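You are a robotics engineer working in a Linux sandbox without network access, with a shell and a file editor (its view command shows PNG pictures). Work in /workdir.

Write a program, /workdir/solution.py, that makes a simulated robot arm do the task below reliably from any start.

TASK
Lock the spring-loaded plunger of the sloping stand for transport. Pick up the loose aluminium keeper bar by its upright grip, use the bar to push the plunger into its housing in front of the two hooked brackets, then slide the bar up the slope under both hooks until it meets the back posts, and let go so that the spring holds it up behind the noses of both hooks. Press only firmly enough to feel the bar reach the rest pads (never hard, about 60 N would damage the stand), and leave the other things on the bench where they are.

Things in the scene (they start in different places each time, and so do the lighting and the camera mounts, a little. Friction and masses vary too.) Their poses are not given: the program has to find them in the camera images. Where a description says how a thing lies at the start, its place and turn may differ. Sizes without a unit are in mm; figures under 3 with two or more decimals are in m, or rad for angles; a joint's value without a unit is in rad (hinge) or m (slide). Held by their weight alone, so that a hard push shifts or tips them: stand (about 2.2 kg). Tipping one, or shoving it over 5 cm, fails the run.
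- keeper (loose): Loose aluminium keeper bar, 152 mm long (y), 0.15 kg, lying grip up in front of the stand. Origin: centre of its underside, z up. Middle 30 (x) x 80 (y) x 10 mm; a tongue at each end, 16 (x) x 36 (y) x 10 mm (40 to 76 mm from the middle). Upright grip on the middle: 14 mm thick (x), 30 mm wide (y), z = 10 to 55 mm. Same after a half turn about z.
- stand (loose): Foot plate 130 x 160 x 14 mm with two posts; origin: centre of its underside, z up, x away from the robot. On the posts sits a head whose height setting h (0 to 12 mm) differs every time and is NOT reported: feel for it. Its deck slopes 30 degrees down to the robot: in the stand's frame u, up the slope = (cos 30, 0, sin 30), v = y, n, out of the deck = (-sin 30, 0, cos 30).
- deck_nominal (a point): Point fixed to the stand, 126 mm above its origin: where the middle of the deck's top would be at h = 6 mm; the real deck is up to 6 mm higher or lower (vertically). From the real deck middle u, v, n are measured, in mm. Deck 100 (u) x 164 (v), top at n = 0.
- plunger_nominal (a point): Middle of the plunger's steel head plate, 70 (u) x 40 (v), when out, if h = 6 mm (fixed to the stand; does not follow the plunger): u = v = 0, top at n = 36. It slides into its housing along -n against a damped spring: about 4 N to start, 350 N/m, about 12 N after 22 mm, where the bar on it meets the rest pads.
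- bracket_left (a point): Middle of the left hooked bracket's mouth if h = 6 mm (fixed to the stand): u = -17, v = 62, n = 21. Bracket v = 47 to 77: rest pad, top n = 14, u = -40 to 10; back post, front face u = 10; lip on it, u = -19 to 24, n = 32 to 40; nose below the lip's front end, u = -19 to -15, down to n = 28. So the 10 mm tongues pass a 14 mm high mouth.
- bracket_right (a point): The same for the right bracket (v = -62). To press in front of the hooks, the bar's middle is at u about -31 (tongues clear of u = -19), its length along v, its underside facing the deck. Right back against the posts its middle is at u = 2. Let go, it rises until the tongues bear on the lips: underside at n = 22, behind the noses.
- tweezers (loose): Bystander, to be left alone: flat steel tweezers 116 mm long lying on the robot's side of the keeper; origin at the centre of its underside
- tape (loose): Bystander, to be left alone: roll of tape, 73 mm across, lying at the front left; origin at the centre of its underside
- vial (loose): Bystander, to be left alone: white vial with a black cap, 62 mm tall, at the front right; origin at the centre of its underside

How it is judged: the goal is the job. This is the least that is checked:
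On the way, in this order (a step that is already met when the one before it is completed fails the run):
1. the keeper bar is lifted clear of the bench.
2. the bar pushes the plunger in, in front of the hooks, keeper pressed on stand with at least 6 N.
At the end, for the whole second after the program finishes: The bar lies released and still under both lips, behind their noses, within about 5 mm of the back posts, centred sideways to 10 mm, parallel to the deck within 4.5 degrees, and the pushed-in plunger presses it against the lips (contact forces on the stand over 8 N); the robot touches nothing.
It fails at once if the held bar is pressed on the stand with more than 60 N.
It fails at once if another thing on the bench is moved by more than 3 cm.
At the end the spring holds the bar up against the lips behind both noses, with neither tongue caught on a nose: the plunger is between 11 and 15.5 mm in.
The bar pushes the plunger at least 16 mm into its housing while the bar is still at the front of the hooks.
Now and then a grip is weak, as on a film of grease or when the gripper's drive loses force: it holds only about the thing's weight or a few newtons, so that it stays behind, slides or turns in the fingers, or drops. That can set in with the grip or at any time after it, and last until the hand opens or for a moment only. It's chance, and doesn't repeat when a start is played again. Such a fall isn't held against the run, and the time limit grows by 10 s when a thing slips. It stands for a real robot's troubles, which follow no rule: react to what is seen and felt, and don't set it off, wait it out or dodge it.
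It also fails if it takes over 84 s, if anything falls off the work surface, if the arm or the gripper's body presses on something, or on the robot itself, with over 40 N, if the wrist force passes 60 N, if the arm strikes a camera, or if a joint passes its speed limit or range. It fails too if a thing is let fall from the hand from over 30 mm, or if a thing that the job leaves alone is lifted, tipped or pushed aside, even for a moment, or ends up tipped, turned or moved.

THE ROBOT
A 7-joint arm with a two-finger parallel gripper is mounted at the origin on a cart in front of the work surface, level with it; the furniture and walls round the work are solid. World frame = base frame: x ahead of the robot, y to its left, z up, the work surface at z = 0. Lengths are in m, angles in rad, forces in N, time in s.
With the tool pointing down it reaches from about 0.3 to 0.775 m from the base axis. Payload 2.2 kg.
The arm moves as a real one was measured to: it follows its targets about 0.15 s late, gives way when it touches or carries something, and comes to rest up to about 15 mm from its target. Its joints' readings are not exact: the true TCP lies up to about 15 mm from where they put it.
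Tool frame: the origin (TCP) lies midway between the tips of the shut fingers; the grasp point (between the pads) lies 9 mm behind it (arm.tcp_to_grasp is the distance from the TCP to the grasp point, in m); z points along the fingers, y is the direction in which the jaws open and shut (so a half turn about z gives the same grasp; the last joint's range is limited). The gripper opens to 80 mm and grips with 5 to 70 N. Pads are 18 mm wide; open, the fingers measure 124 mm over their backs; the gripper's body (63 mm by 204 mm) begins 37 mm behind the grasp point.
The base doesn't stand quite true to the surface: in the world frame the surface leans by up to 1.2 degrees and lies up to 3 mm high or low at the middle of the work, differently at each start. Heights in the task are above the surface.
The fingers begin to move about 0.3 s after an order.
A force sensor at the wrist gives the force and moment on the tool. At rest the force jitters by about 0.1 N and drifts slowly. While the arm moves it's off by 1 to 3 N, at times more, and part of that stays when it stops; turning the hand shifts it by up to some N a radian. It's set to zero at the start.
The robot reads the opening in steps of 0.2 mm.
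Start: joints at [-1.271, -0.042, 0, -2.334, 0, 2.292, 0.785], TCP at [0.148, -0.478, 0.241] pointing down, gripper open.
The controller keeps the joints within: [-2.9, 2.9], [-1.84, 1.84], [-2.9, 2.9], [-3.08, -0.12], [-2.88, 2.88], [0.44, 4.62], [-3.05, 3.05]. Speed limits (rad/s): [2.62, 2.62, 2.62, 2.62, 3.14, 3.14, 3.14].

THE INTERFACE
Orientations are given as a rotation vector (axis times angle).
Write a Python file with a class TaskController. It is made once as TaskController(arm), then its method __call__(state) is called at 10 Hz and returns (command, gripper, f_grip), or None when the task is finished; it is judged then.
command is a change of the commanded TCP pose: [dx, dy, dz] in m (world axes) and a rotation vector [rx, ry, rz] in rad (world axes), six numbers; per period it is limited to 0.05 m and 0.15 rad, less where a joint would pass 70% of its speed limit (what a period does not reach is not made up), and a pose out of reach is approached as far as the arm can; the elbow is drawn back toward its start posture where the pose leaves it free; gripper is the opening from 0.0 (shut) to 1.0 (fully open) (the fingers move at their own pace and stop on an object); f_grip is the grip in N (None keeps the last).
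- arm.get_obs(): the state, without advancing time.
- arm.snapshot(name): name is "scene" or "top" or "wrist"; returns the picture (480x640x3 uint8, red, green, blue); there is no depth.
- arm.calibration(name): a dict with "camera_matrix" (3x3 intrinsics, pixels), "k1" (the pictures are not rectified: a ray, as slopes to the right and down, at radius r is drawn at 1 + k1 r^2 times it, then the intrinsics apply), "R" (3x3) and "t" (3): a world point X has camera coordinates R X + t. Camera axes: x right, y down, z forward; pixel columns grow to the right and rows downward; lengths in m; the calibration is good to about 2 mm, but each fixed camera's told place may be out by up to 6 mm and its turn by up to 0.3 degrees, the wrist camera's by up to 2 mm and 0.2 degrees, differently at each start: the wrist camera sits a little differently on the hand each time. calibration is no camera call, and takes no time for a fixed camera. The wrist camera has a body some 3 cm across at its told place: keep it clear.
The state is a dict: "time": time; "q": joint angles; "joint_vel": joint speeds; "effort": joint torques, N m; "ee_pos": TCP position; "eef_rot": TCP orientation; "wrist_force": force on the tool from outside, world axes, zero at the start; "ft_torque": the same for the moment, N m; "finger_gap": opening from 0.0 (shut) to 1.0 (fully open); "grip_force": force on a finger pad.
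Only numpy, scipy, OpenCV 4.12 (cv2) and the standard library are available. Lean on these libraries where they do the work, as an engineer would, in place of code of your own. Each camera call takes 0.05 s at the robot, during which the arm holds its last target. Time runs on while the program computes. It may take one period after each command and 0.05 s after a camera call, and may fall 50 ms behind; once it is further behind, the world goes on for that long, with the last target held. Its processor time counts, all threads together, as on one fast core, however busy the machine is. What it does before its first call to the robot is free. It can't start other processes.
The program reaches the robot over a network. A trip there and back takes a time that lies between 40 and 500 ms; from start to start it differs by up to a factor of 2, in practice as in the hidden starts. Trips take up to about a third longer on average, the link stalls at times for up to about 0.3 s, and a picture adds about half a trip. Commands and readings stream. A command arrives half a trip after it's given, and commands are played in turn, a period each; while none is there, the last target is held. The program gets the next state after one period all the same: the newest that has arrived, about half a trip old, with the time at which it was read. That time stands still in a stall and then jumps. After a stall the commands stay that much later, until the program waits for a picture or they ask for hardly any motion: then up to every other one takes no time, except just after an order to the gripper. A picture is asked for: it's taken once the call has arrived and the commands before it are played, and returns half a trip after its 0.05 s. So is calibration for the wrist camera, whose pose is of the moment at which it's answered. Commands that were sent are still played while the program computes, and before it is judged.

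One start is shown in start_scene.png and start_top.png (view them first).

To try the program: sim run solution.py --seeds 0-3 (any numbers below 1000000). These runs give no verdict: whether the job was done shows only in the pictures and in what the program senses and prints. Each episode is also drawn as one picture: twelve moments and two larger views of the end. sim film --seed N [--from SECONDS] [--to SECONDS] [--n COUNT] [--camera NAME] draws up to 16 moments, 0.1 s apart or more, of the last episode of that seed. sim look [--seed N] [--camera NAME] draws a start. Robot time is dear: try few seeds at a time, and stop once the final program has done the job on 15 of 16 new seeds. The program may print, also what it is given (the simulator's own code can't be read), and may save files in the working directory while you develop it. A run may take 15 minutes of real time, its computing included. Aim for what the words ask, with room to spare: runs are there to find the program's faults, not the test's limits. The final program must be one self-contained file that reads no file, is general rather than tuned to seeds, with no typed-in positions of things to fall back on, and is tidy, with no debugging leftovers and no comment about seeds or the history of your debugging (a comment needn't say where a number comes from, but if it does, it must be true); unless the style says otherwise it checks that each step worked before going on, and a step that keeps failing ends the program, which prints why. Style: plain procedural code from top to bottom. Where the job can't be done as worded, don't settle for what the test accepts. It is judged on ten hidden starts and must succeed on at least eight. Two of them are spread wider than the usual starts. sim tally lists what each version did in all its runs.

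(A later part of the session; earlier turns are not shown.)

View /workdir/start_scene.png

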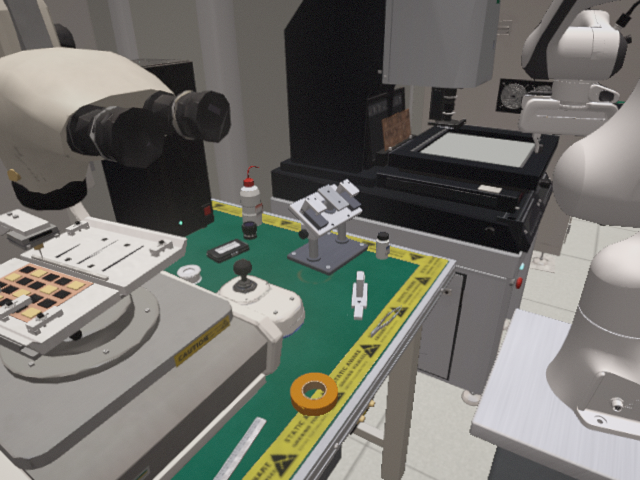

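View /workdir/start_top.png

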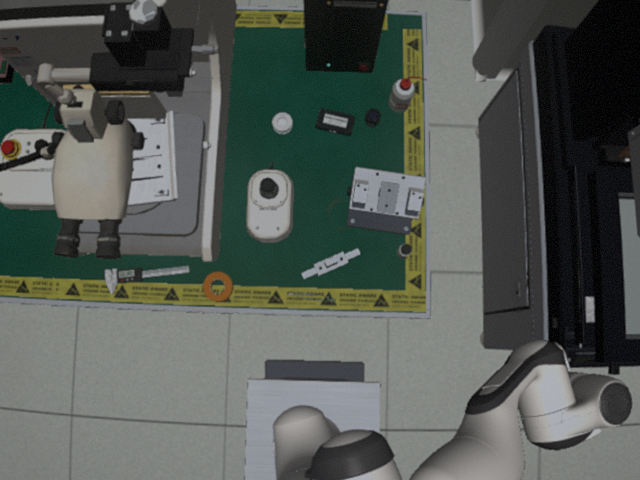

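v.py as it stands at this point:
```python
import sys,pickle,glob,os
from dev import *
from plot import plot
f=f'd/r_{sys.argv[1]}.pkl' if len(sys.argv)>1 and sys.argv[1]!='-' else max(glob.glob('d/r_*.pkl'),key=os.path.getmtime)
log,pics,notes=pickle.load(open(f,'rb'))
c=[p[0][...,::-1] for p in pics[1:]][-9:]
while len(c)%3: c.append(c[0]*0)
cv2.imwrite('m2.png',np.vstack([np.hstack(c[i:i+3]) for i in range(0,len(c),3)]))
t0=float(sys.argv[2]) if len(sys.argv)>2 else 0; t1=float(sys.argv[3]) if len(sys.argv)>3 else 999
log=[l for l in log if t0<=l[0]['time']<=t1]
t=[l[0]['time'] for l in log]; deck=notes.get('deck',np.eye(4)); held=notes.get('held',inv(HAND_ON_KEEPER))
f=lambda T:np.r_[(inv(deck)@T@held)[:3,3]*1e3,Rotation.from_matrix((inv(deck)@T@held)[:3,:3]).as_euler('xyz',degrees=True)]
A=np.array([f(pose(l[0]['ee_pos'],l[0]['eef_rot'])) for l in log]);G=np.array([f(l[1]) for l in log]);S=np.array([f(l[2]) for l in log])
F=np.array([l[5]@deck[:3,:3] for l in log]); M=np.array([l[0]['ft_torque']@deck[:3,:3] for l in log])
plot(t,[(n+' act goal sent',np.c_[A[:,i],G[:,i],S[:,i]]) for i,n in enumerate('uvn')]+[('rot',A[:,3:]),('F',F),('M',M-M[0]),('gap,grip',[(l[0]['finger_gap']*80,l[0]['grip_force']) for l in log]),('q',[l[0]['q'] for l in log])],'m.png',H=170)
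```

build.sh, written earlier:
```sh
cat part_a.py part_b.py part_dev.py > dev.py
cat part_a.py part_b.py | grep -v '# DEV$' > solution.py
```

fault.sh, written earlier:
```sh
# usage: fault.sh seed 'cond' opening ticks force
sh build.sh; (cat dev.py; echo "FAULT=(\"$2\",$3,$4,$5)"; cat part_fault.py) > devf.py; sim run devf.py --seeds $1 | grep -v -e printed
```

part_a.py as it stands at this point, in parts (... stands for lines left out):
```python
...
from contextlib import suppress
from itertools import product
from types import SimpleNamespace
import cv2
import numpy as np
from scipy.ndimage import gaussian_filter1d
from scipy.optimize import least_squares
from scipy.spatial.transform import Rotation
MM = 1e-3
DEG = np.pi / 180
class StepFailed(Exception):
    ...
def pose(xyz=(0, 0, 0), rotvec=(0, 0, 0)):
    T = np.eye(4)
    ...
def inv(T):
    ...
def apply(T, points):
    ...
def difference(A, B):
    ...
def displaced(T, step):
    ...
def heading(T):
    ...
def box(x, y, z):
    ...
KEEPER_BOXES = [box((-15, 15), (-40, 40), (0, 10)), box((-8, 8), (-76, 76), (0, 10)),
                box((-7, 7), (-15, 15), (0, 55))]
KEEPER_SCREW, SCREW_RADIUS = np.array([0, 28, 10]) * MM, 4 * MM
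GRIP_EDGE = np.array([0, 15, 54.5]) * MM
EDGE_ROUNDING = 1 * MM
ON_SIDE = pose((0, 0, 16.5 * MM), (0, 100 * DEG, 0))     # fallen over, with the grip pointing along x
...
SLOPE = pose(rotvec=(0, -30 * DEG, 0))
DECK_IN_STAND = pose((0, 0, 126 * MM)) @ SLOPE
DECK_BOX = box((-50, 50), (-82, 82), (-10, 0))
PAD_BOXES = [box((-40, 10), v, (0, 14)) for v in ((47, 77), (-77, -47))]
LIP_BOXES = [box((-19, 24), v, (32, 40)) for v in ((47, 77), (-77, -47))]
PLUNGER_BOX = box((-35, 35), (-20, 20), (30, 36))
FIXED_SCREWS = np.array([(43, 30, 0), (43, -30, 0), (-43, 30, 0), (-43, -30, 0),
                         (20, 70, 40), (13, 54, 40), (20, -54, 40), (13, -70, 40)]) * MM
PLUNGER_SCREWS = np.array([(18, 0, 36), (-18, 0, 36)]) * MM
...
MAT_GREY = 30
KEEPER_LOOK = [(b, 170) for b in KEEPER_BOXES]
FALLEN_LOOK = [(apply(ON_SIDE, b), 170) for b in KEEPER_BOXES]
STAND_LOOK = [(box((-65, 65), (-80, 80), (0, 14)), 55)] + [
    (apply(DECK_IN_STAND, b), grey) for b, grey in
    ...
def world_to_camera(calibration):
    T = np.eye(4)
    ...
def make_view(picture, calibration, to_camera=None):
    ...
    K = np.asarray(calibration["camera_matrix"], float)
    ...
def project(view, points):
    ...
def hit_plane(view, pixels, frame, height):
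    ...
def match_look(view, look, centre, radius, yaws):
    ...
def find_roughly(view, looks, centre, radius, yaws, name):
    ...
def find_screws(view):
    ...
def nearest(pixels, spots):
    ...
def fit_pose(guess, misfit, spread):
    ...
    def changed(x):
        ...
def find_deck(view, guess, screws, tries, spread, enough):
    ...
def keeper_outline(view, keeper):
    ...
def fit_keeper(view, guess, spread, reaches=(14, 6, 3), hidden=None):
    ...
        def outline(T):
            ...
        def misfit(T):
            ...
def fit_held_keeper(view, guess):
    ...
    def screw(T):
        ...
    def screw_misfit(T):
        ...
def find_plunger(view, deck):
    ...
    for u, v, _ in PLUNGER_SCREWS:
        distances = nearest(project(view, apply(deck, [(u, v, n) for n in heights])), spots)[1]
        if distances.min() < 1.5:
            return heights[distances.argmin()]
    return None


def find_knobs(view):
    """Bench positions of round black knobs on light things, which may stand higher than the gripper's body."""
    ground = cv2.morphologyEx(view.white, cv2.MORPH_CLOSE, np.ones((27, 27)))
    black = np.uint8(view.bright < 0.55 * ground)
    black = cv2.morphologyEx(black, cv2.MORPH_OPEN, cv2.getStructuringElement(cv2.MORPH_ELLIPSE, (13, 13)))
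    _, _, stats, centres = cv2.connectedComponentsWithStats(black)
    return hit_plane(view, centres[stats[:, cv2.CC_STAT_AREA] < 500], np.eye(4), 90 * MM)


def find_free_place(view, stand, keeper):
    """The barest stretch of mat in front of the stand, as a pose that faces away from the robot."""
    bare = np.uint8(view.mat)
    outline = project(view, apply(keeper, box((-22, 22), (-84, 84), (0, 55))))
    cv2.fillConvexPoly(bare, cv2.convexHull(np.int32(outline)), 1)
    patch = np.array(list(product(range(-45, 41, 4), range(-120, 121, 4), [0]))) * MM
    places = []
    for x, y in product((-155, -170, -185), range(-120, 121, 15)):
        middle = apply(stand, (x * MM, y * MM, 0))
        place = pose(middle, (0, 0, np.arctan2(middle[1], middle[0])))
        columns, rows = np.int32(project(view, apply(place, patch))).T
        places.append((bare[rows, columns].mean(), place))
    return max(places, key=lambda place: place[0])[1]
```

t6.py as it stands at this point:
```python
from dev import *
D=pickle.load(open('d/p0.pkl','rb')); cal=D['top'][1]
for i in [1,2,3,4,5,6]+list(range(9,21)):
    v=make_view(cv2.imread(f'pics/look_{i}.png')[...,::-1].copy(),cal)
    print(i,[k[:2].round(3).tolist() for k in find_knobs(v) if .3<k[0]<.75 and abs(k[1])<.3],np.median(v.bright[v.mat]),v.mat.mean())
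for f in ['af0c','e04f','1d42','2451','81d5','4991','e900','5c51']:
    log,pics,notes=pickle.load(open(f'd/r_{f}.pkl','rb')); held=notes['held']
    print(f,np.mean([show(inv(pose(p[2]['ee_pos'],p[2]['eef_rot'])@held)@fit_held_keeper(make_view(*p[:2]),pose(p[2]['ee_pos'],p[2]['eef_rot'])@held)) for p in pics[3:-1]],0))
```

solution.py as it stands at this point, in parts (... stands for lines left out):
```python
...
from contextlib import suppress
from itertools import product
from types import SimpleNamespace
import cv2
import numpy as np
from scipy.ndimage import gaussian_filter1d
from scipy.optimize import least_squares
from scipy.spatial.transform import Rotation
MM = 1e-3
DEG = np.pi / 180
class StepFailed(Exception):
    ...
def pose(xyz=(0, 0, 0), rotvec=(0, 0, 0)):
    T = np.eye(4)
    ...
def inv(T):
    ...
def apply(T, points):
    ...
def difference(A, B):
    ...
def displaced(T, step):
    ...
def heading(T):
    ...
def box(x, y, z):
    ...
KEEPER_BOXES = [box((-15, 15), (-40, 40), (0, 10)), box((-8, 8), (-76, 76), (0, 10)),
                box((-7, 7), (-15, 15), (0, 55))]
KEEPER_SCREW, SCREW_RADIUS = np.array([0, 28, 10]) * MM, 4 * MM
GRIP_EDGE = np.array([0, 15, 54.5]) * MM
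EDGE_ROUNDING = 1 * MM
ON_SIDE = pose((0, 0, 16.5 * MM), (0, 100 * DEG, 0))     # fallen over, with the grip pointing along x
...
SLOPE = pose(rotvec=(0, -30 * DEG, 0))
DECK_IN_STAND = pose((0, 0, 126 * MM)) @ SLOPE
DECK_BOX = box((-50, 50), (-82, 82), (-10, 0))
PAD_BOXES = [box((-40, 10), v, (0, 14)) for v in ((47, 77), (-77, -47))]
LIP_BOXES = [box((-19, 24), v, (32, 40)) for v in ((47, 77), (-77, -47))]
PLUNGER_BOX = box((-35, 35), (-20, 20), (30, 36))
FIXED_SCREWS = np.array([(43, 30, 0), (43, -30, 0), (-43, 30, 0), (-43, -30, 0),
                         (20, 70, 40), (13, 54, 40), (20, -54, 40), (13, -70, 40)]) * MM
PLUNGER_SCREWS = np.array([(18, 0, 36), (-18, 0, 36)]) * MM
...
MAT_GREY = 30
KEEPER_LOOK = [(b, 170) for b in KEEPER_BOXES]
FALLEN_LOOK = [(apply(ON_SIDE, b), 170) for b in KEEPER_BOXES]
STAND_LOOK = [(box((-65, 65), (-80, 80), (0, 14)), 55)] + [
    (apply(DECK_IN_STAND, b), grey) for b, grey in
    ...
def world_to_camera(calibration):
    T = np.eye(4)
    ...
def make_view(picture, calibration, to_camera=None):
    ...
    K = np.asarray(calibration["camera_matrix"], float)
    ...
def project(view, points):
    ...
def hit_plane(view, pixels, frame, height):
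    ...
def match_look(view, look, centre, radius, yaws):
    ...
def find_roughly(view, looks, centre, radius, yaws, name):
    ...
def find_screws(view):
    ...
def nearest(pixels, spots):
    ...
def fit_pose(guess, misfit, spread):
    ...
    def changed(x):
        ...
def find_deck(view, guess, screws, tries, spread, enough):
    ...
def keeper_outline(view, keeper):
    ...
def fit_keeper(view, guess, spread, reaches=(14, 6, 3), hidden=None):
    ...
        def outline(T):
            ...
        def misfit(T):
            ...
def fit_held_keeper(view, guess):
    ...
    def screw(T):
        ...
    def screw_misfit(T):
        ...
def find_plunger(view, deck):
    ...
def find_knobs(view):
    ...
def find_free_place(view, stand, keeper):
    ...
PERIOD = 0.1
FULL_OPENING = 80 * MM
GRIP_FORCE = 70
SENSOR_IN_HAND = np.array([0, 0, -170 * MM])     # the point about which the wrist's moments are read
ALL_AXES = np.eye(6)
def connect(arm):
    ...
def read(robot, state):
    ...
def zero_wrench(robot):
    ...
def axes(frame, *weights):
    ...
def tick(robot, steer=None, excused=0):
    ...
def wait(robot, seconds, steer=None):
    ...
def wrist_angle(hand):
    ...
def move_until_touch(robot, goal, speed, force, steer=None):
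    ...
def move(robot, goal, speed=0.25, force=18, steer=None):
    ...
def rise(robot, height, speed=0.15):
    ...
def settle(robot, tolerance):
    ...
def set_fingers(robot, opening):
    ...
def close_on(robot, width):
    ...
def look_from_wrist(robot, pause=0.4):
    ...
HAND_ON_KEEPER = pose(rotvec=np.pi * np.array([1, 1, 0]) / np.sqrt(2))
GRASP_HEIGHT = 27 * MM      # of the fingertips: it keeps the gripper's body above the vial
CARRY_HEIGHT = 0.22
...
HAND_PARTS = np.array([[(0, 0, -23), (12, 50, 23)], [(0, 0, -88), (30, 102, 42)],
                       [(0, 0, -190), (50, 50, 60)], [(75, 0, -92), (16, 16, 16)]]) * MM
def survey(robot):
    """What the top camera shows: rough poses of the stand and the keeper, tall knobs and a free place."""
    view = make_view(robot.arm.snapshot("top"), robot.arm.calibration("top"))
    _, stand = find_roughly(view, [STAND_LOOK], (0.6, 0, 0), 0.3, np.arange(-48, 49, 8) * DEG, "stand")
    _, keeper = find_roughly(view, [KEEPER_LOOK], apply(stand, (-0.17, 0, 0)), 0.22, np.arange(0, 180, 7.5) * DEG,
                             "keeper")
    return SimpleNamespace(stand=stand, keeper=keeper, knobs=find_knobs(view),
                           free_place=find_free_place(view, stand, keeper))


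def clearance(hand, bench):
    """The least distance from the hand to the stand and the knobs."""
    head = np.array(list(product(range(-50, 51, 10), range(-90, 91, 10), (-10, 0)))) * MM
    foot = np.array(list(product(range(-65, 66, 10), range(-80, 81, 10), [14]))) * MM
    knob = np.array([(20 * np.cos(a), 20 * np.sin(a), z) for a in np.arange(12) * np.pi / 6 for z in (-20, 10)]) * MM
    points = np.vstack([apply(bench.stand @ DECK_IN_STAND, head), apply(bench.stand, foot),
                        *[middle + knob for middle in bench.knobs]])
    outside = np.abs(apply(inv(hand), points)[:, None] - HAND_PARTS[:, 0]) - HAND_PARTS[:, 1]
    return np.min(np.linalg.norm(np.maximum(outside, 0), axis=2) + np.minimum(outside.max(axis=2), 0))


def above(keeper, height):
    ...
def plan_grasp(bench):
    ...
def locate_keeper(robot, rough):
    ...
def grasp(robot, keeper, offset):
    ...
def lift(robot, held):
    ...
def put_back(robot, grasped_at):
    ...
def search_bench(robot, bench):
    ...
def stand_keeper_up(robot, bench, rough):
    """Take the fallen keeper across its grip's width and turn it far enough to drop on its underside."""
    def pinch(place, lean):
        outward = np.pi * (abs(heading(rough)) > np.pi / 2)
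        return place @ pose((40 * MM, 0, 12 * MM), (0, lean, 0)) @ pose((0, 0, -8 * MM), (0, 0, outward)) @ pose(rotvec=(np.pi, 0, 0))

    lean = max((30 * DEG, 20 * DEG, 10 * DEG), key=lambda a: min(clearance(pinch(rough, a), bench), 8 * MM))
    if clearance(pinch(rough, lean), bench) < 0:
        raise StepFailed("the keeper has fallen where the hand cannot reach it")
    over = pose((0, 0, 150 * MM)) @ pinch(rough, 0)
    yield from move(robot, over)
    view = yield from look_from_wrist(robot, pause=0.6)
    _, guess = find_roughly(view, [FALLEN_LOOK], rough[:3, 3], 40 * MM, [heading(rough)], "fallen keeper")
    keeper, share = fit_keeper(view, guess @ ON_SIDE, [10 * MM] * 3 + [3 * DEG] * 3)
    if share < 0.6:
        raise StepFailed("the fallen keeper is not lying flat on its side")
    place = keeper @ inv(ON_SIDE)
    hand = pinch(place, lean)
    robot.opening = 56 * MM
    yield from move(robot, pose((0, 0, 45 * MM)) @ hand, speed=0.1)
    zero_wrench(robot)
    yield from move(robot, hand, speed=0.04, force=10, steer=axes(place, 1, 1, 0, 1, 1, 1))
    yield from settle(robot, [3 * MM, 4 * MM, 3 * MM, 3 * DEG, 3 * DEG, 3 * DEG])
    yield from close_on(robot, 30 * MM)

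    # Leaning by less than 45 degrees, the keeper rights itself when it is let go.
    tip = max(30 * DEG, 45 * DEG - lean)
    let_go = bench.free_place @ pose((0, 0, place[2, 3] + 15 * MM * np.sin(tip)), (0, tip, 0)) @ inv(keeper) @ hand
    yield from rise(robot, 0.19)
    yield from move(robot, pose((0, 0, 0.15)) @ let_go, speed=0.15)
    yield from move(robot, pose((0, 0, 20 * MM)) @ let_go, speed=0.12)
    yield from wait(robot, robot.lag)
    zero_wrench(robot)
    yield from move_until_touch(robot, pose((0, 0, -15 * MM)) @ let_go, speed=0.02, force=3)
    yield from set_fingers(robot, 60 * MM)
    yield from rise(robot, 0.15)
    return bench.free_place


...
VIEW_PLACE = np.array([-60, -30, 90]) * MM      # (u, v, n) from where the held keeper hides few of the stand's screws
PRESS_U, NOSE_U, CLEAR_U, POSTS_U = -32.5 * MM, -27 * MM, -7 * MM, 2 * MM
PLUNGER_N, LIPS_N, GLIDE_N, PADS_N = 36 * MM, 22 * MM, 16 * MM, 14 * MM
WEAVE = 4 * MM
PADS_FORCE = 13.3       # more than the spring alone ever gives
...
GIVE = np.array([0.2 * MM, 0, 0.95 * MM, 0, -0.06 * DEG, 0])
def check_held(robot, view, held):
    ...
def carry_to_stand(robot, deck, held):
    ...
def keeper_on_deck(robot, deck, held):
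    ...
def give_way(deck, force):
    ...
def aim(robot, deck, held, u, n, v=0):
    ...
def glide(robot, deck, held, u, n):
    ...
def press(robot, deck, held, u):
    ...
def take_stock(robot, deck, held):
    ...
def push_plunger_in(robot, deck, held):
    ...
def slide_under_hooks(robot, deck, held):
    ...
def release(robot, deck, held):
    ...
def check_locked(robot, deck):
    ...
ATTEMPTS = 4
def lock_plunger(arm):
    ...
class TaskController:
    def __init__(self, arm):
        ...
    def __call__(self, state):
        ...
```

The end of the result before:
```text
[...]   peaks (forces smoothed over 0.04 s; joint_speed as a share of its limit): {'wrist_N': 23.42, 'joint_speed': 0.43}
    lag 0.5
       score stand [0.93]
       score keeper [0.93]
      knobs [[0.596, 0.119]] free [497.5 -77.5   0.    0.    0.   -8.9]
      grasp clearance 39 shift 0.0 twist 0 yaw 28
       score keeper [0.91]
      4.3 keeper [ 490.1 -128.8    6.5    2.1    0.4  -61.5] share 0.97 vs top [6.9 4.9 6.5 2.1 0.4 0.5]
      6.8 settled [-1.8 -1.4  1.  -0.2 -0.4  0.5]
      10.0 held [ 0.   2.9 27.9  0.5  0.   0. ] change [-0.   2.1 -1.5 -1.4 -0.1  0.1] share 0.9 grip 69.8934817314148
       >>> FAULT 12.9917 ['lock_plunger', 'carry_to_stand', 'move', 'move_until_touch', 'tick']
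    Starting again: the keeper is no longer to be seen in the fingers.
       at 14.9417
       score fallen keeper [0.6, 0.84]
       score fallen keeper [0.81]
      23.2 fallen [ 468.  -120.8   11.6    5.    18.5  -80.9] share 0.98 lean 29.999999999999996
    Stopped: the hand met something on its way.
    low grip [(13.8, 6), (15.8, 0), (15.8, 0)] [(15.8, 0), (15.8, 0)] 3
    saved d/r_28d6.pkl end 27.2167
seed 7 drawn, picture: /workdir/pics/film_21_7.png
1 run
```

```bash
cd /workdir; python3 v.py - 0
```

View /workdir/m2.png

View /workdir/pics/film_21_7.png

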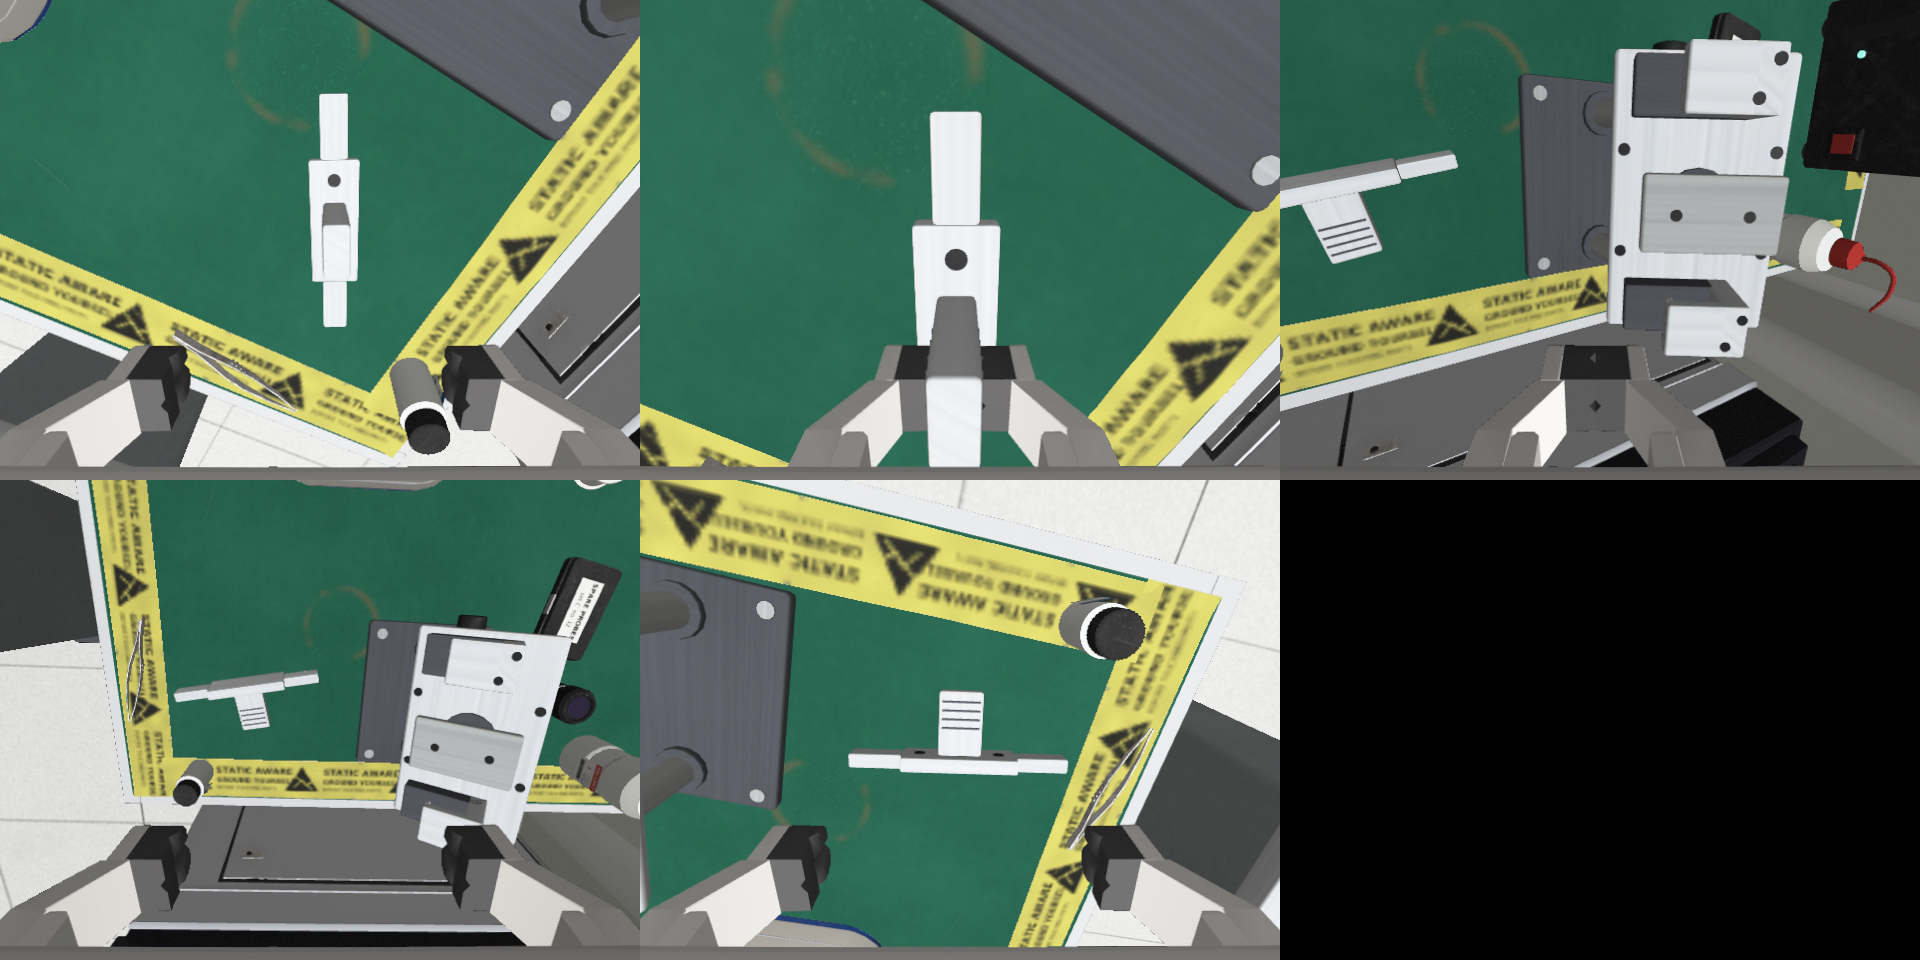

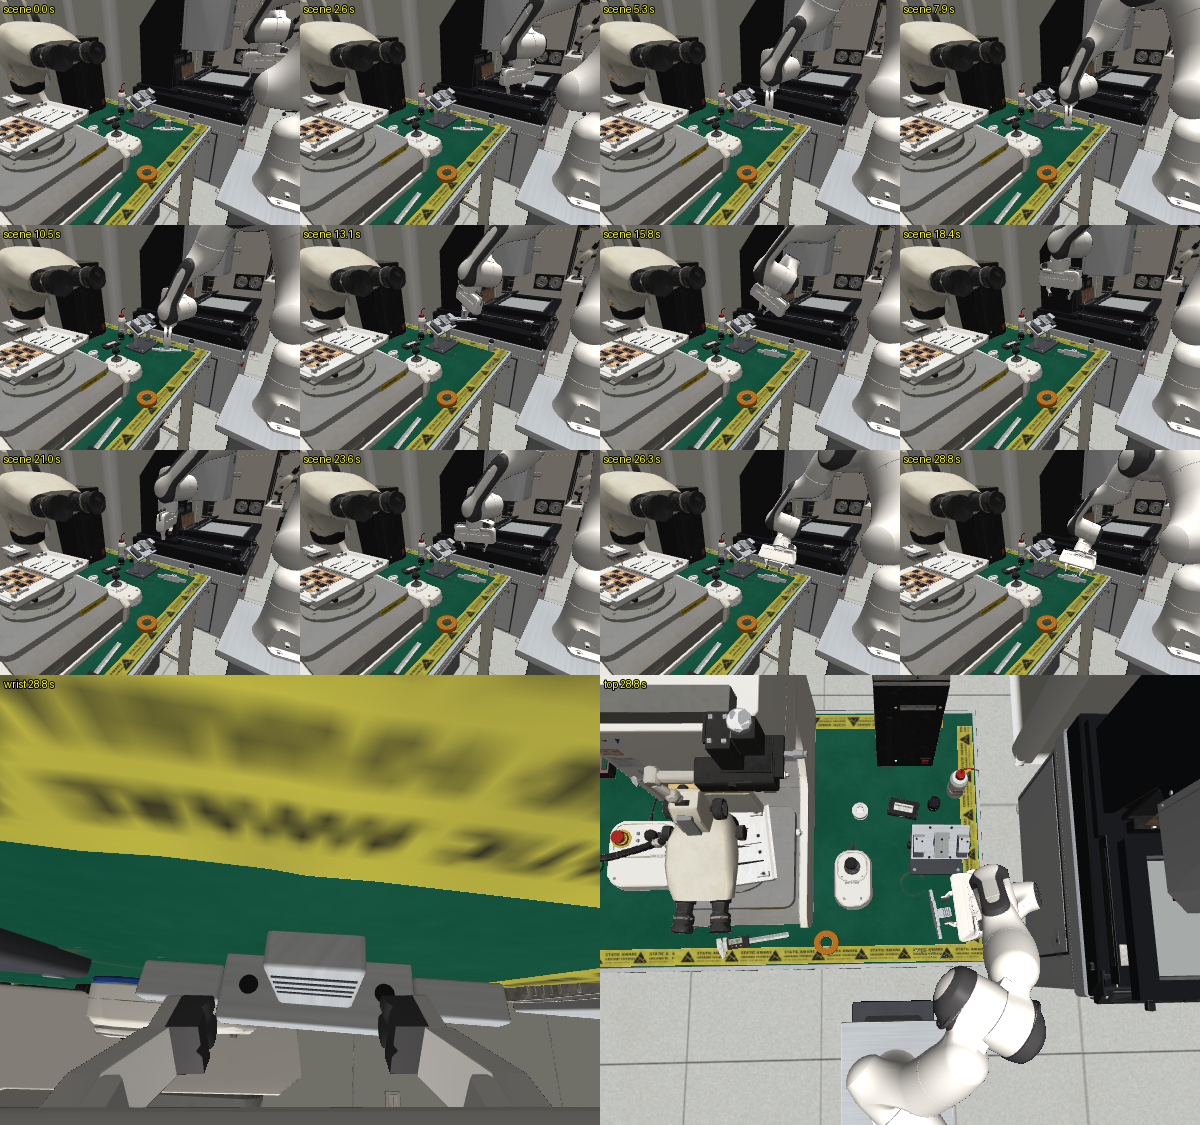

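```bash
cd /workdir; python3 - <<'E'
s=open('part_a.py').read()
i=s.index('def find_knobs'); j=s.index('def find_free_place')
s=s[:i]+'''def find_tall_things(view, stand):
    """Points round the tops of the things with round black heads: the vial and, larger and higher, knobs."""
    ground = cv2.morphologyEx(view.bright, cv2.MORPH_CLOSE, np.ones((27, 27)))
    black = np.uint8(~view.mat & (view.bright < 0.7 * ground))
    black = cv2.morphologyEx(black, cv2.MORPH_OPEN, cv2.getStructuringElement(cv2.MORPH_ELLIPSE, (7, 7)))
    _, _, stats, centres = cv2.connectedComponentsWithStats(black)
    circle = np.array([(np.cos(a), np.sin(a), 0) for a in np.arange(12) * np.pi / 6])
    points = [np.zeros((0, 3))]
    for centre, area in zip(centres, stats[:, cv2.CC_STAT_AREA]):
        radius, heights = (15 * MM, (40 * MM, 62 * MM)) if area < 180 else (20 * MM, (60 * MM, 90 * MM, 120 * MM))
        middle = hit_plane(view, centre, np.eye(4), heights[1])[0]
        x, y, _ = apply(inv(stand), middle)
        if area < 500 and np.hypot(x, y) < 0.4 and not (abs(x) < 90 * MM and abs(y) < 95 * MM):
            points += [(*middle[:2], z) + radius * circle for z in heights]
    return np.vstack(points)


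'''+s[j:]
open('part_a.py','w').write(s)
s=open('part_b.py').read()
s=s.replace("knobs=find_knobs(view),","tall_things=find_tall_things(view, stand),")
s=s.replace("tall knobs and a free place","tall things and a free place").replace("the stand and the knobs.","the stand and the tall things.")
s=s.replace("""    knob = np.array([(20 * np.cos(a), 20 * np.sin(a), z) for a in np.arange(12) * np.pi / 6 for z in (-20, 10)]) * MM
    points = np.vstack([apply(bench.stand @ DECK_IN_STAND, head), apply(bench.stand, foot),
                        *[middle + knob for middle in bench.knobs]])
""","""    points = np.vstack([apply(bench.stand @ DECK_IN_STAND, head), apply(bench.stand, foot), bench.tall_things])
""")
import re
s=re.sub(r"    print\('  knobs'.*\n","",s)
s=s.replace("guess @ ON_SIDE, [10 * MM] * 3 + [3 * DEG] * 3)","guess @ ON_SIDE, [4 * DEG * 0 + 10 * MM] * 3 + [4 * DEG, 0.05 * DEG, 0.1 * DEG])".replace("4 * DEG * 0 + ",""))
open('part_b.py','w').write(s)
E
sh build.sh; cat > t6.py <<'E'
from dev import *
D=pickle.load(open('d/p0.pkl','rb')); cal=D['top'][1]; c=[]
for i in [1,2,3,4,5,6]+list(range(9,21)):
    im=cv2.imread(f'pics/look_{i}.png'); v=make_view(im[...,::-1].copy(),cal)
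    _,S=find_roughly(v,[STAND_LOOK],(.6,0,0),.3,np.arange(-48,49,8)*DEG,'stand')
    im=cv2.undistort(im,v.K,np.array([cal['k1'],0,0,0])); im=cv2.resize(im,None,fx=1.5,fy=1.5)
    for p in project(v,find_tall_things(v,S)): cv2.circle(im,tuple(np.int32(p*1.5)),0,(0,0,255))
    c.append(im[170:490,350:670])
cv2.imwrite('m.png',np.vstack([np.hstack(c[i:i+6]) for i in (0,6,12)]))
log,pics,notes=pickle.load(open('d/r_28d6.pkl','rb')); v=make_view(*pics[-1][:2])
_,g=find_roughly(v,[FALLEN_LOOK],(.468,-.12,0),.04,[-82*DEG],'f'); print(show(g))
T,sh=fit_keeper(v,g@ON_SIDE,[10*MM]*3+[4*DEG,.05*DEG,.1*DEG]); print(show(T@inv(ON_SIDE)),sh)
im=cv2.resize(pics[-1][0][...,::-1],None,fx=4,fy=4)
for p in v.dev[0]: cv2.circle(im,tuple(np.int32(p*4+2)),2,(255,0,0),-1)
for p in v.dev[1]: cv2.circle(im,tuple(np.int32(p*4+2)),2,(0,0,255),-1)
cv2.imwrite('m2.png',im[750:1300,750:1800])
E
python3 t6.py | tail -3
```

View /workdir/m.png

View /workdir/m2.png

```text
   score f [0.81]
[ 468.  -122.5    0.     0.     0.   -80. ]
[ 467.  -124.1    2.1    0.    -0.   -80. ] 0.9506172839506173
```

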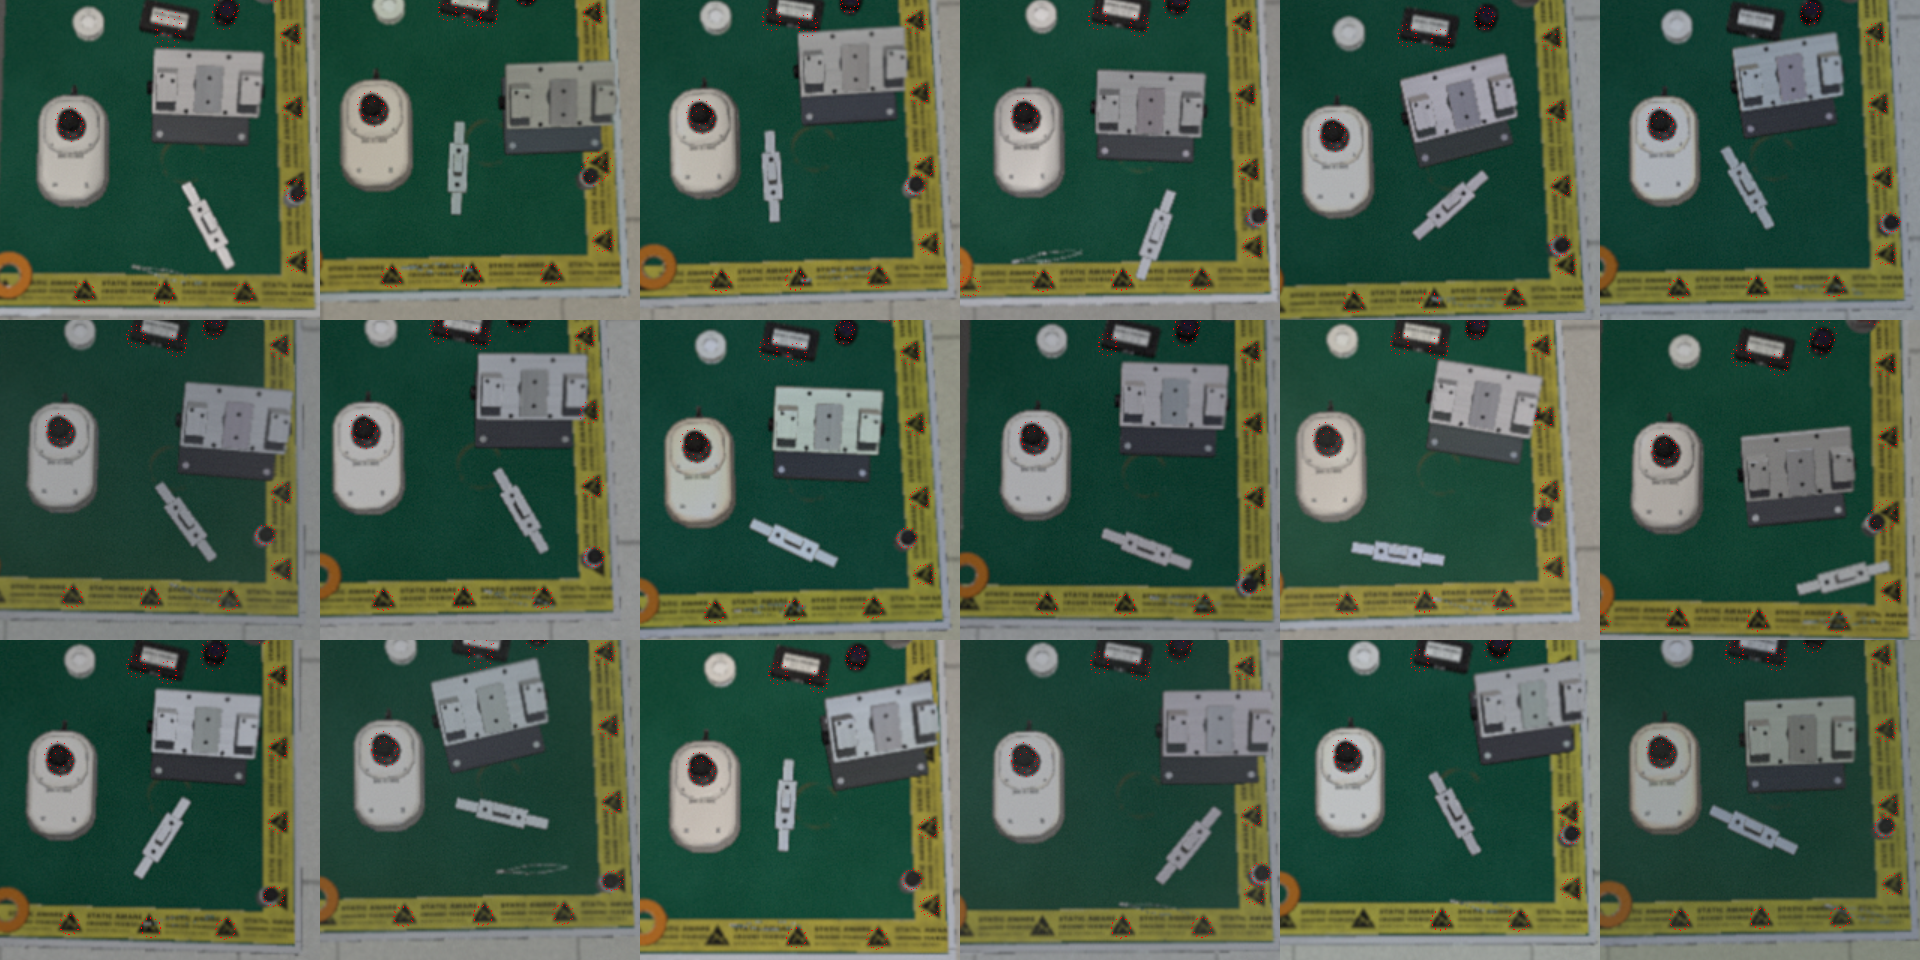

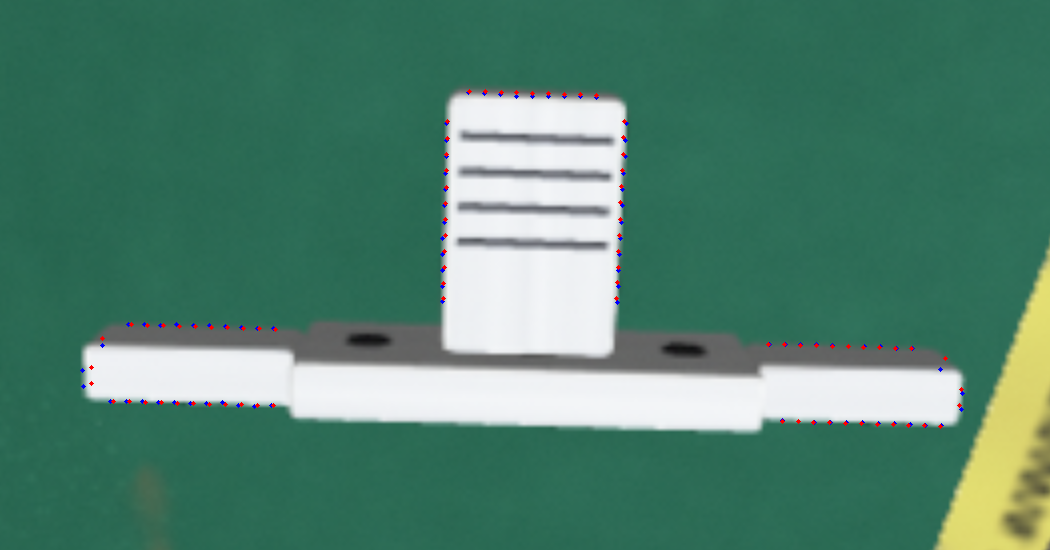

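```bash
cd /workdir; python3 - <<'E'
s=open('part_a.py').read()
s=s.replace("black = np.uint8(~view.mat & (view.bright < 0.7 * ground))","black = np.uint8((view.bright - view.white < 16) & (view.bright < 0.7 * ground))")
open('part_a.py','w').write(s)
s=open('part_b.py').read()
s=s.replace("""    yield from move(robot, pose((0, 0, 45 * MM)) @ hand, speed=0.1)
    zero_wrench(robot)
    yield from move(robot, hand, speed=0.04, force=10, steer=axes(place, 1, 1, 0, 1, 1, 1))
    yield from settle(robot, [3 * MM, 4 * MM, 3 * MM, 3 * DEG, 3 * DEG, 3 * DEG])
""","""    yield from move(robot, pose((0, 0, 35 * MM)) @ hand, speed=0.1)
    yield from wait(robot, robot.lag)
    zero_wrench(robot)
    yield from move_until_touch(robot, pose((0, 0, -12 * MM)) @ hand, speed=0.02, force=3.5,
                                steer=axes(place, 1, 1, 0, 1, 1, 1))
""").replace("[4 * DEG, 0.05 * DEG, 0.1 * DEG]","[4 * DEG, 0.1 * DEG, 0.3 * DEG]")
open('part_b.py','w').write(s)
E
sh build.sh; python3 t6.py | tail -2; sh fault.sh 7 "'carry_to_stand' in names and 'rise' not in names and rb.goal[0,3]>0.54" 25 5 70; python3 -c "
import shutil;shutil.copy('m.png','m3.png')"; python3 v.py - 0
```

View /workdir/m3.png

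```text
[ 468.  -122.5    0.     0.     0.   -80. ]
[ 467.  -124.1    2.1    0.    -0.   -80. ] 0.9506172839506173
seed 7: ran (20.47 s, 1.16 s of it while the program computed)
  peaks (forces smoothed over 0.04 s; joint_speed as a share of its limit): {'wrist_N': 3.37, 'joint_speed': 0.41}
    lag 0.5
       score stand [0.93]
       score keeper [0.93]
      grasp clearance 39 shift 0.0 twist 0 yaw 28
       score keeper [0.91]
      4.3 keeper [ 490.1 -128.8    6.5    2.1    0.4  -61.5] share 0.97 vs top [6.9 4.9 6.5 2.1 0.4 0.5]
      6.8 settled [-1.8 -1.4  1.  -0.2 -0.4  0.5]
      10.0 held [-0.   2.9 27.9  0.5  0.   0. ] change [-0.   2.1 -1.6 -1.2 -0.1  0.1] share 0.91 grip 69.89149689674377
       >>> FAULT 12.9417 ['lock_plunger', 'carry_to_stand', 'move', 'move_until_touch', 'tick']
    Starting again: the keeper is no longer to be seen in the fingers.
       at 14.9417
       score fallen keeper [0.59, 0.83]
    Stopped: the keeper has fallen where the hand cannot reach it.
    low grip [(13.8, 0), (15.8, 0), (15.8, 0)] [(15.8, 0), (15.8, 0)] 3
    saved d/r_17f8.pkl end 18.3667
seed 7 drawn, picture: /workdir/pics/film_22_7.png
1 run
```

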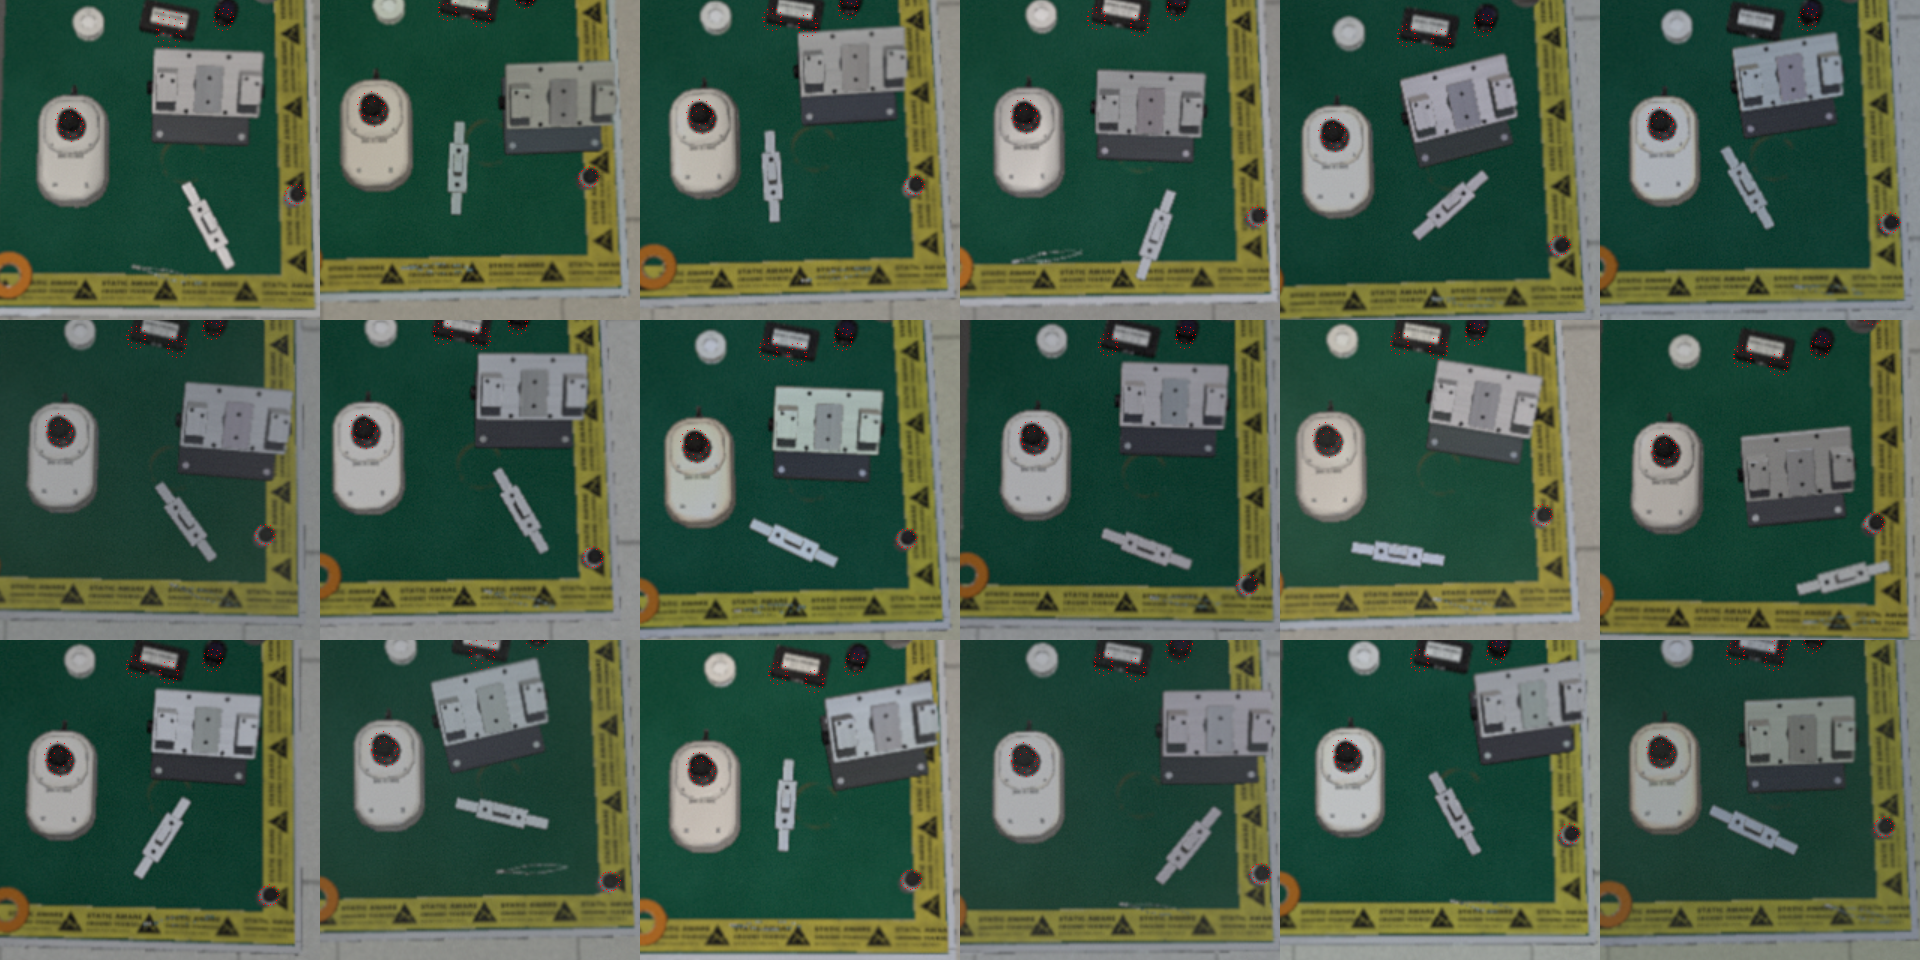

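```bash
cd /workdir; cat > t7.py <<'E'
from dev import *
log,pics,notes=pickle.load(open('d/r_17f8.pkl','rb'))
cal=pics[0][1]; v=make_view(cv2.imread('pics/look_10.png')[...,::-1].copy(),cal)
_,S=find_roughly(v,[STAND_LOOK],(.6,0,0),.3,np.arange(-48,49,8)*DEG,'stand'); tall=find_tall_things(v,S); print(show(S),tall[(tall[:,0]<.5)].mean(0)*1e3)
v=make_view(*pics[-1][:2]); _,r=find_roughly(v,[FALLEN_LOOK],apply(S,(-.13,0,0)),.22,np.arange(0,360,10)*DEG,'f'); print(show(r))
for sh in (0,1):
  off=pose(np.array([-7.6,8.4,6.5])*MM*sh)
  b=SimpleNamespace(stand=off@S,tall_things=apply(off,tall))
  for a in (30,20,10,0,-10):
    print(sh,a,[round(clearance(off[:3,3][2]*0+r@pose((x*MM,0,12*MM+6.5*MM*sh),(0,a*DEG,0))@pose((0,0,-8*MM))@pose(rotvec=(np.pi,0,0)),b)/MM) for x in (40,30)])
E
python3 t7.py
```

```text
   score stand [0.93]
[ 652.5 -137.5    0.     0.     0.     0. ] [ 401.2  -231.21   51.  ]
   score f [0.83]
[ 462.5 -127.5    0.     0.     0.   -78. ]
0 30 [-22, -17]
0 20 [-15, -6]
0 10 [-5, 5]
0 0 [4, 14]
0 -10 [12, 22]
1 30 [-22, -22]
1 20 [-18, -15]
1 10 [-15, -5]
1 0 [-6, 4]
1 -10 [3, 12]
```

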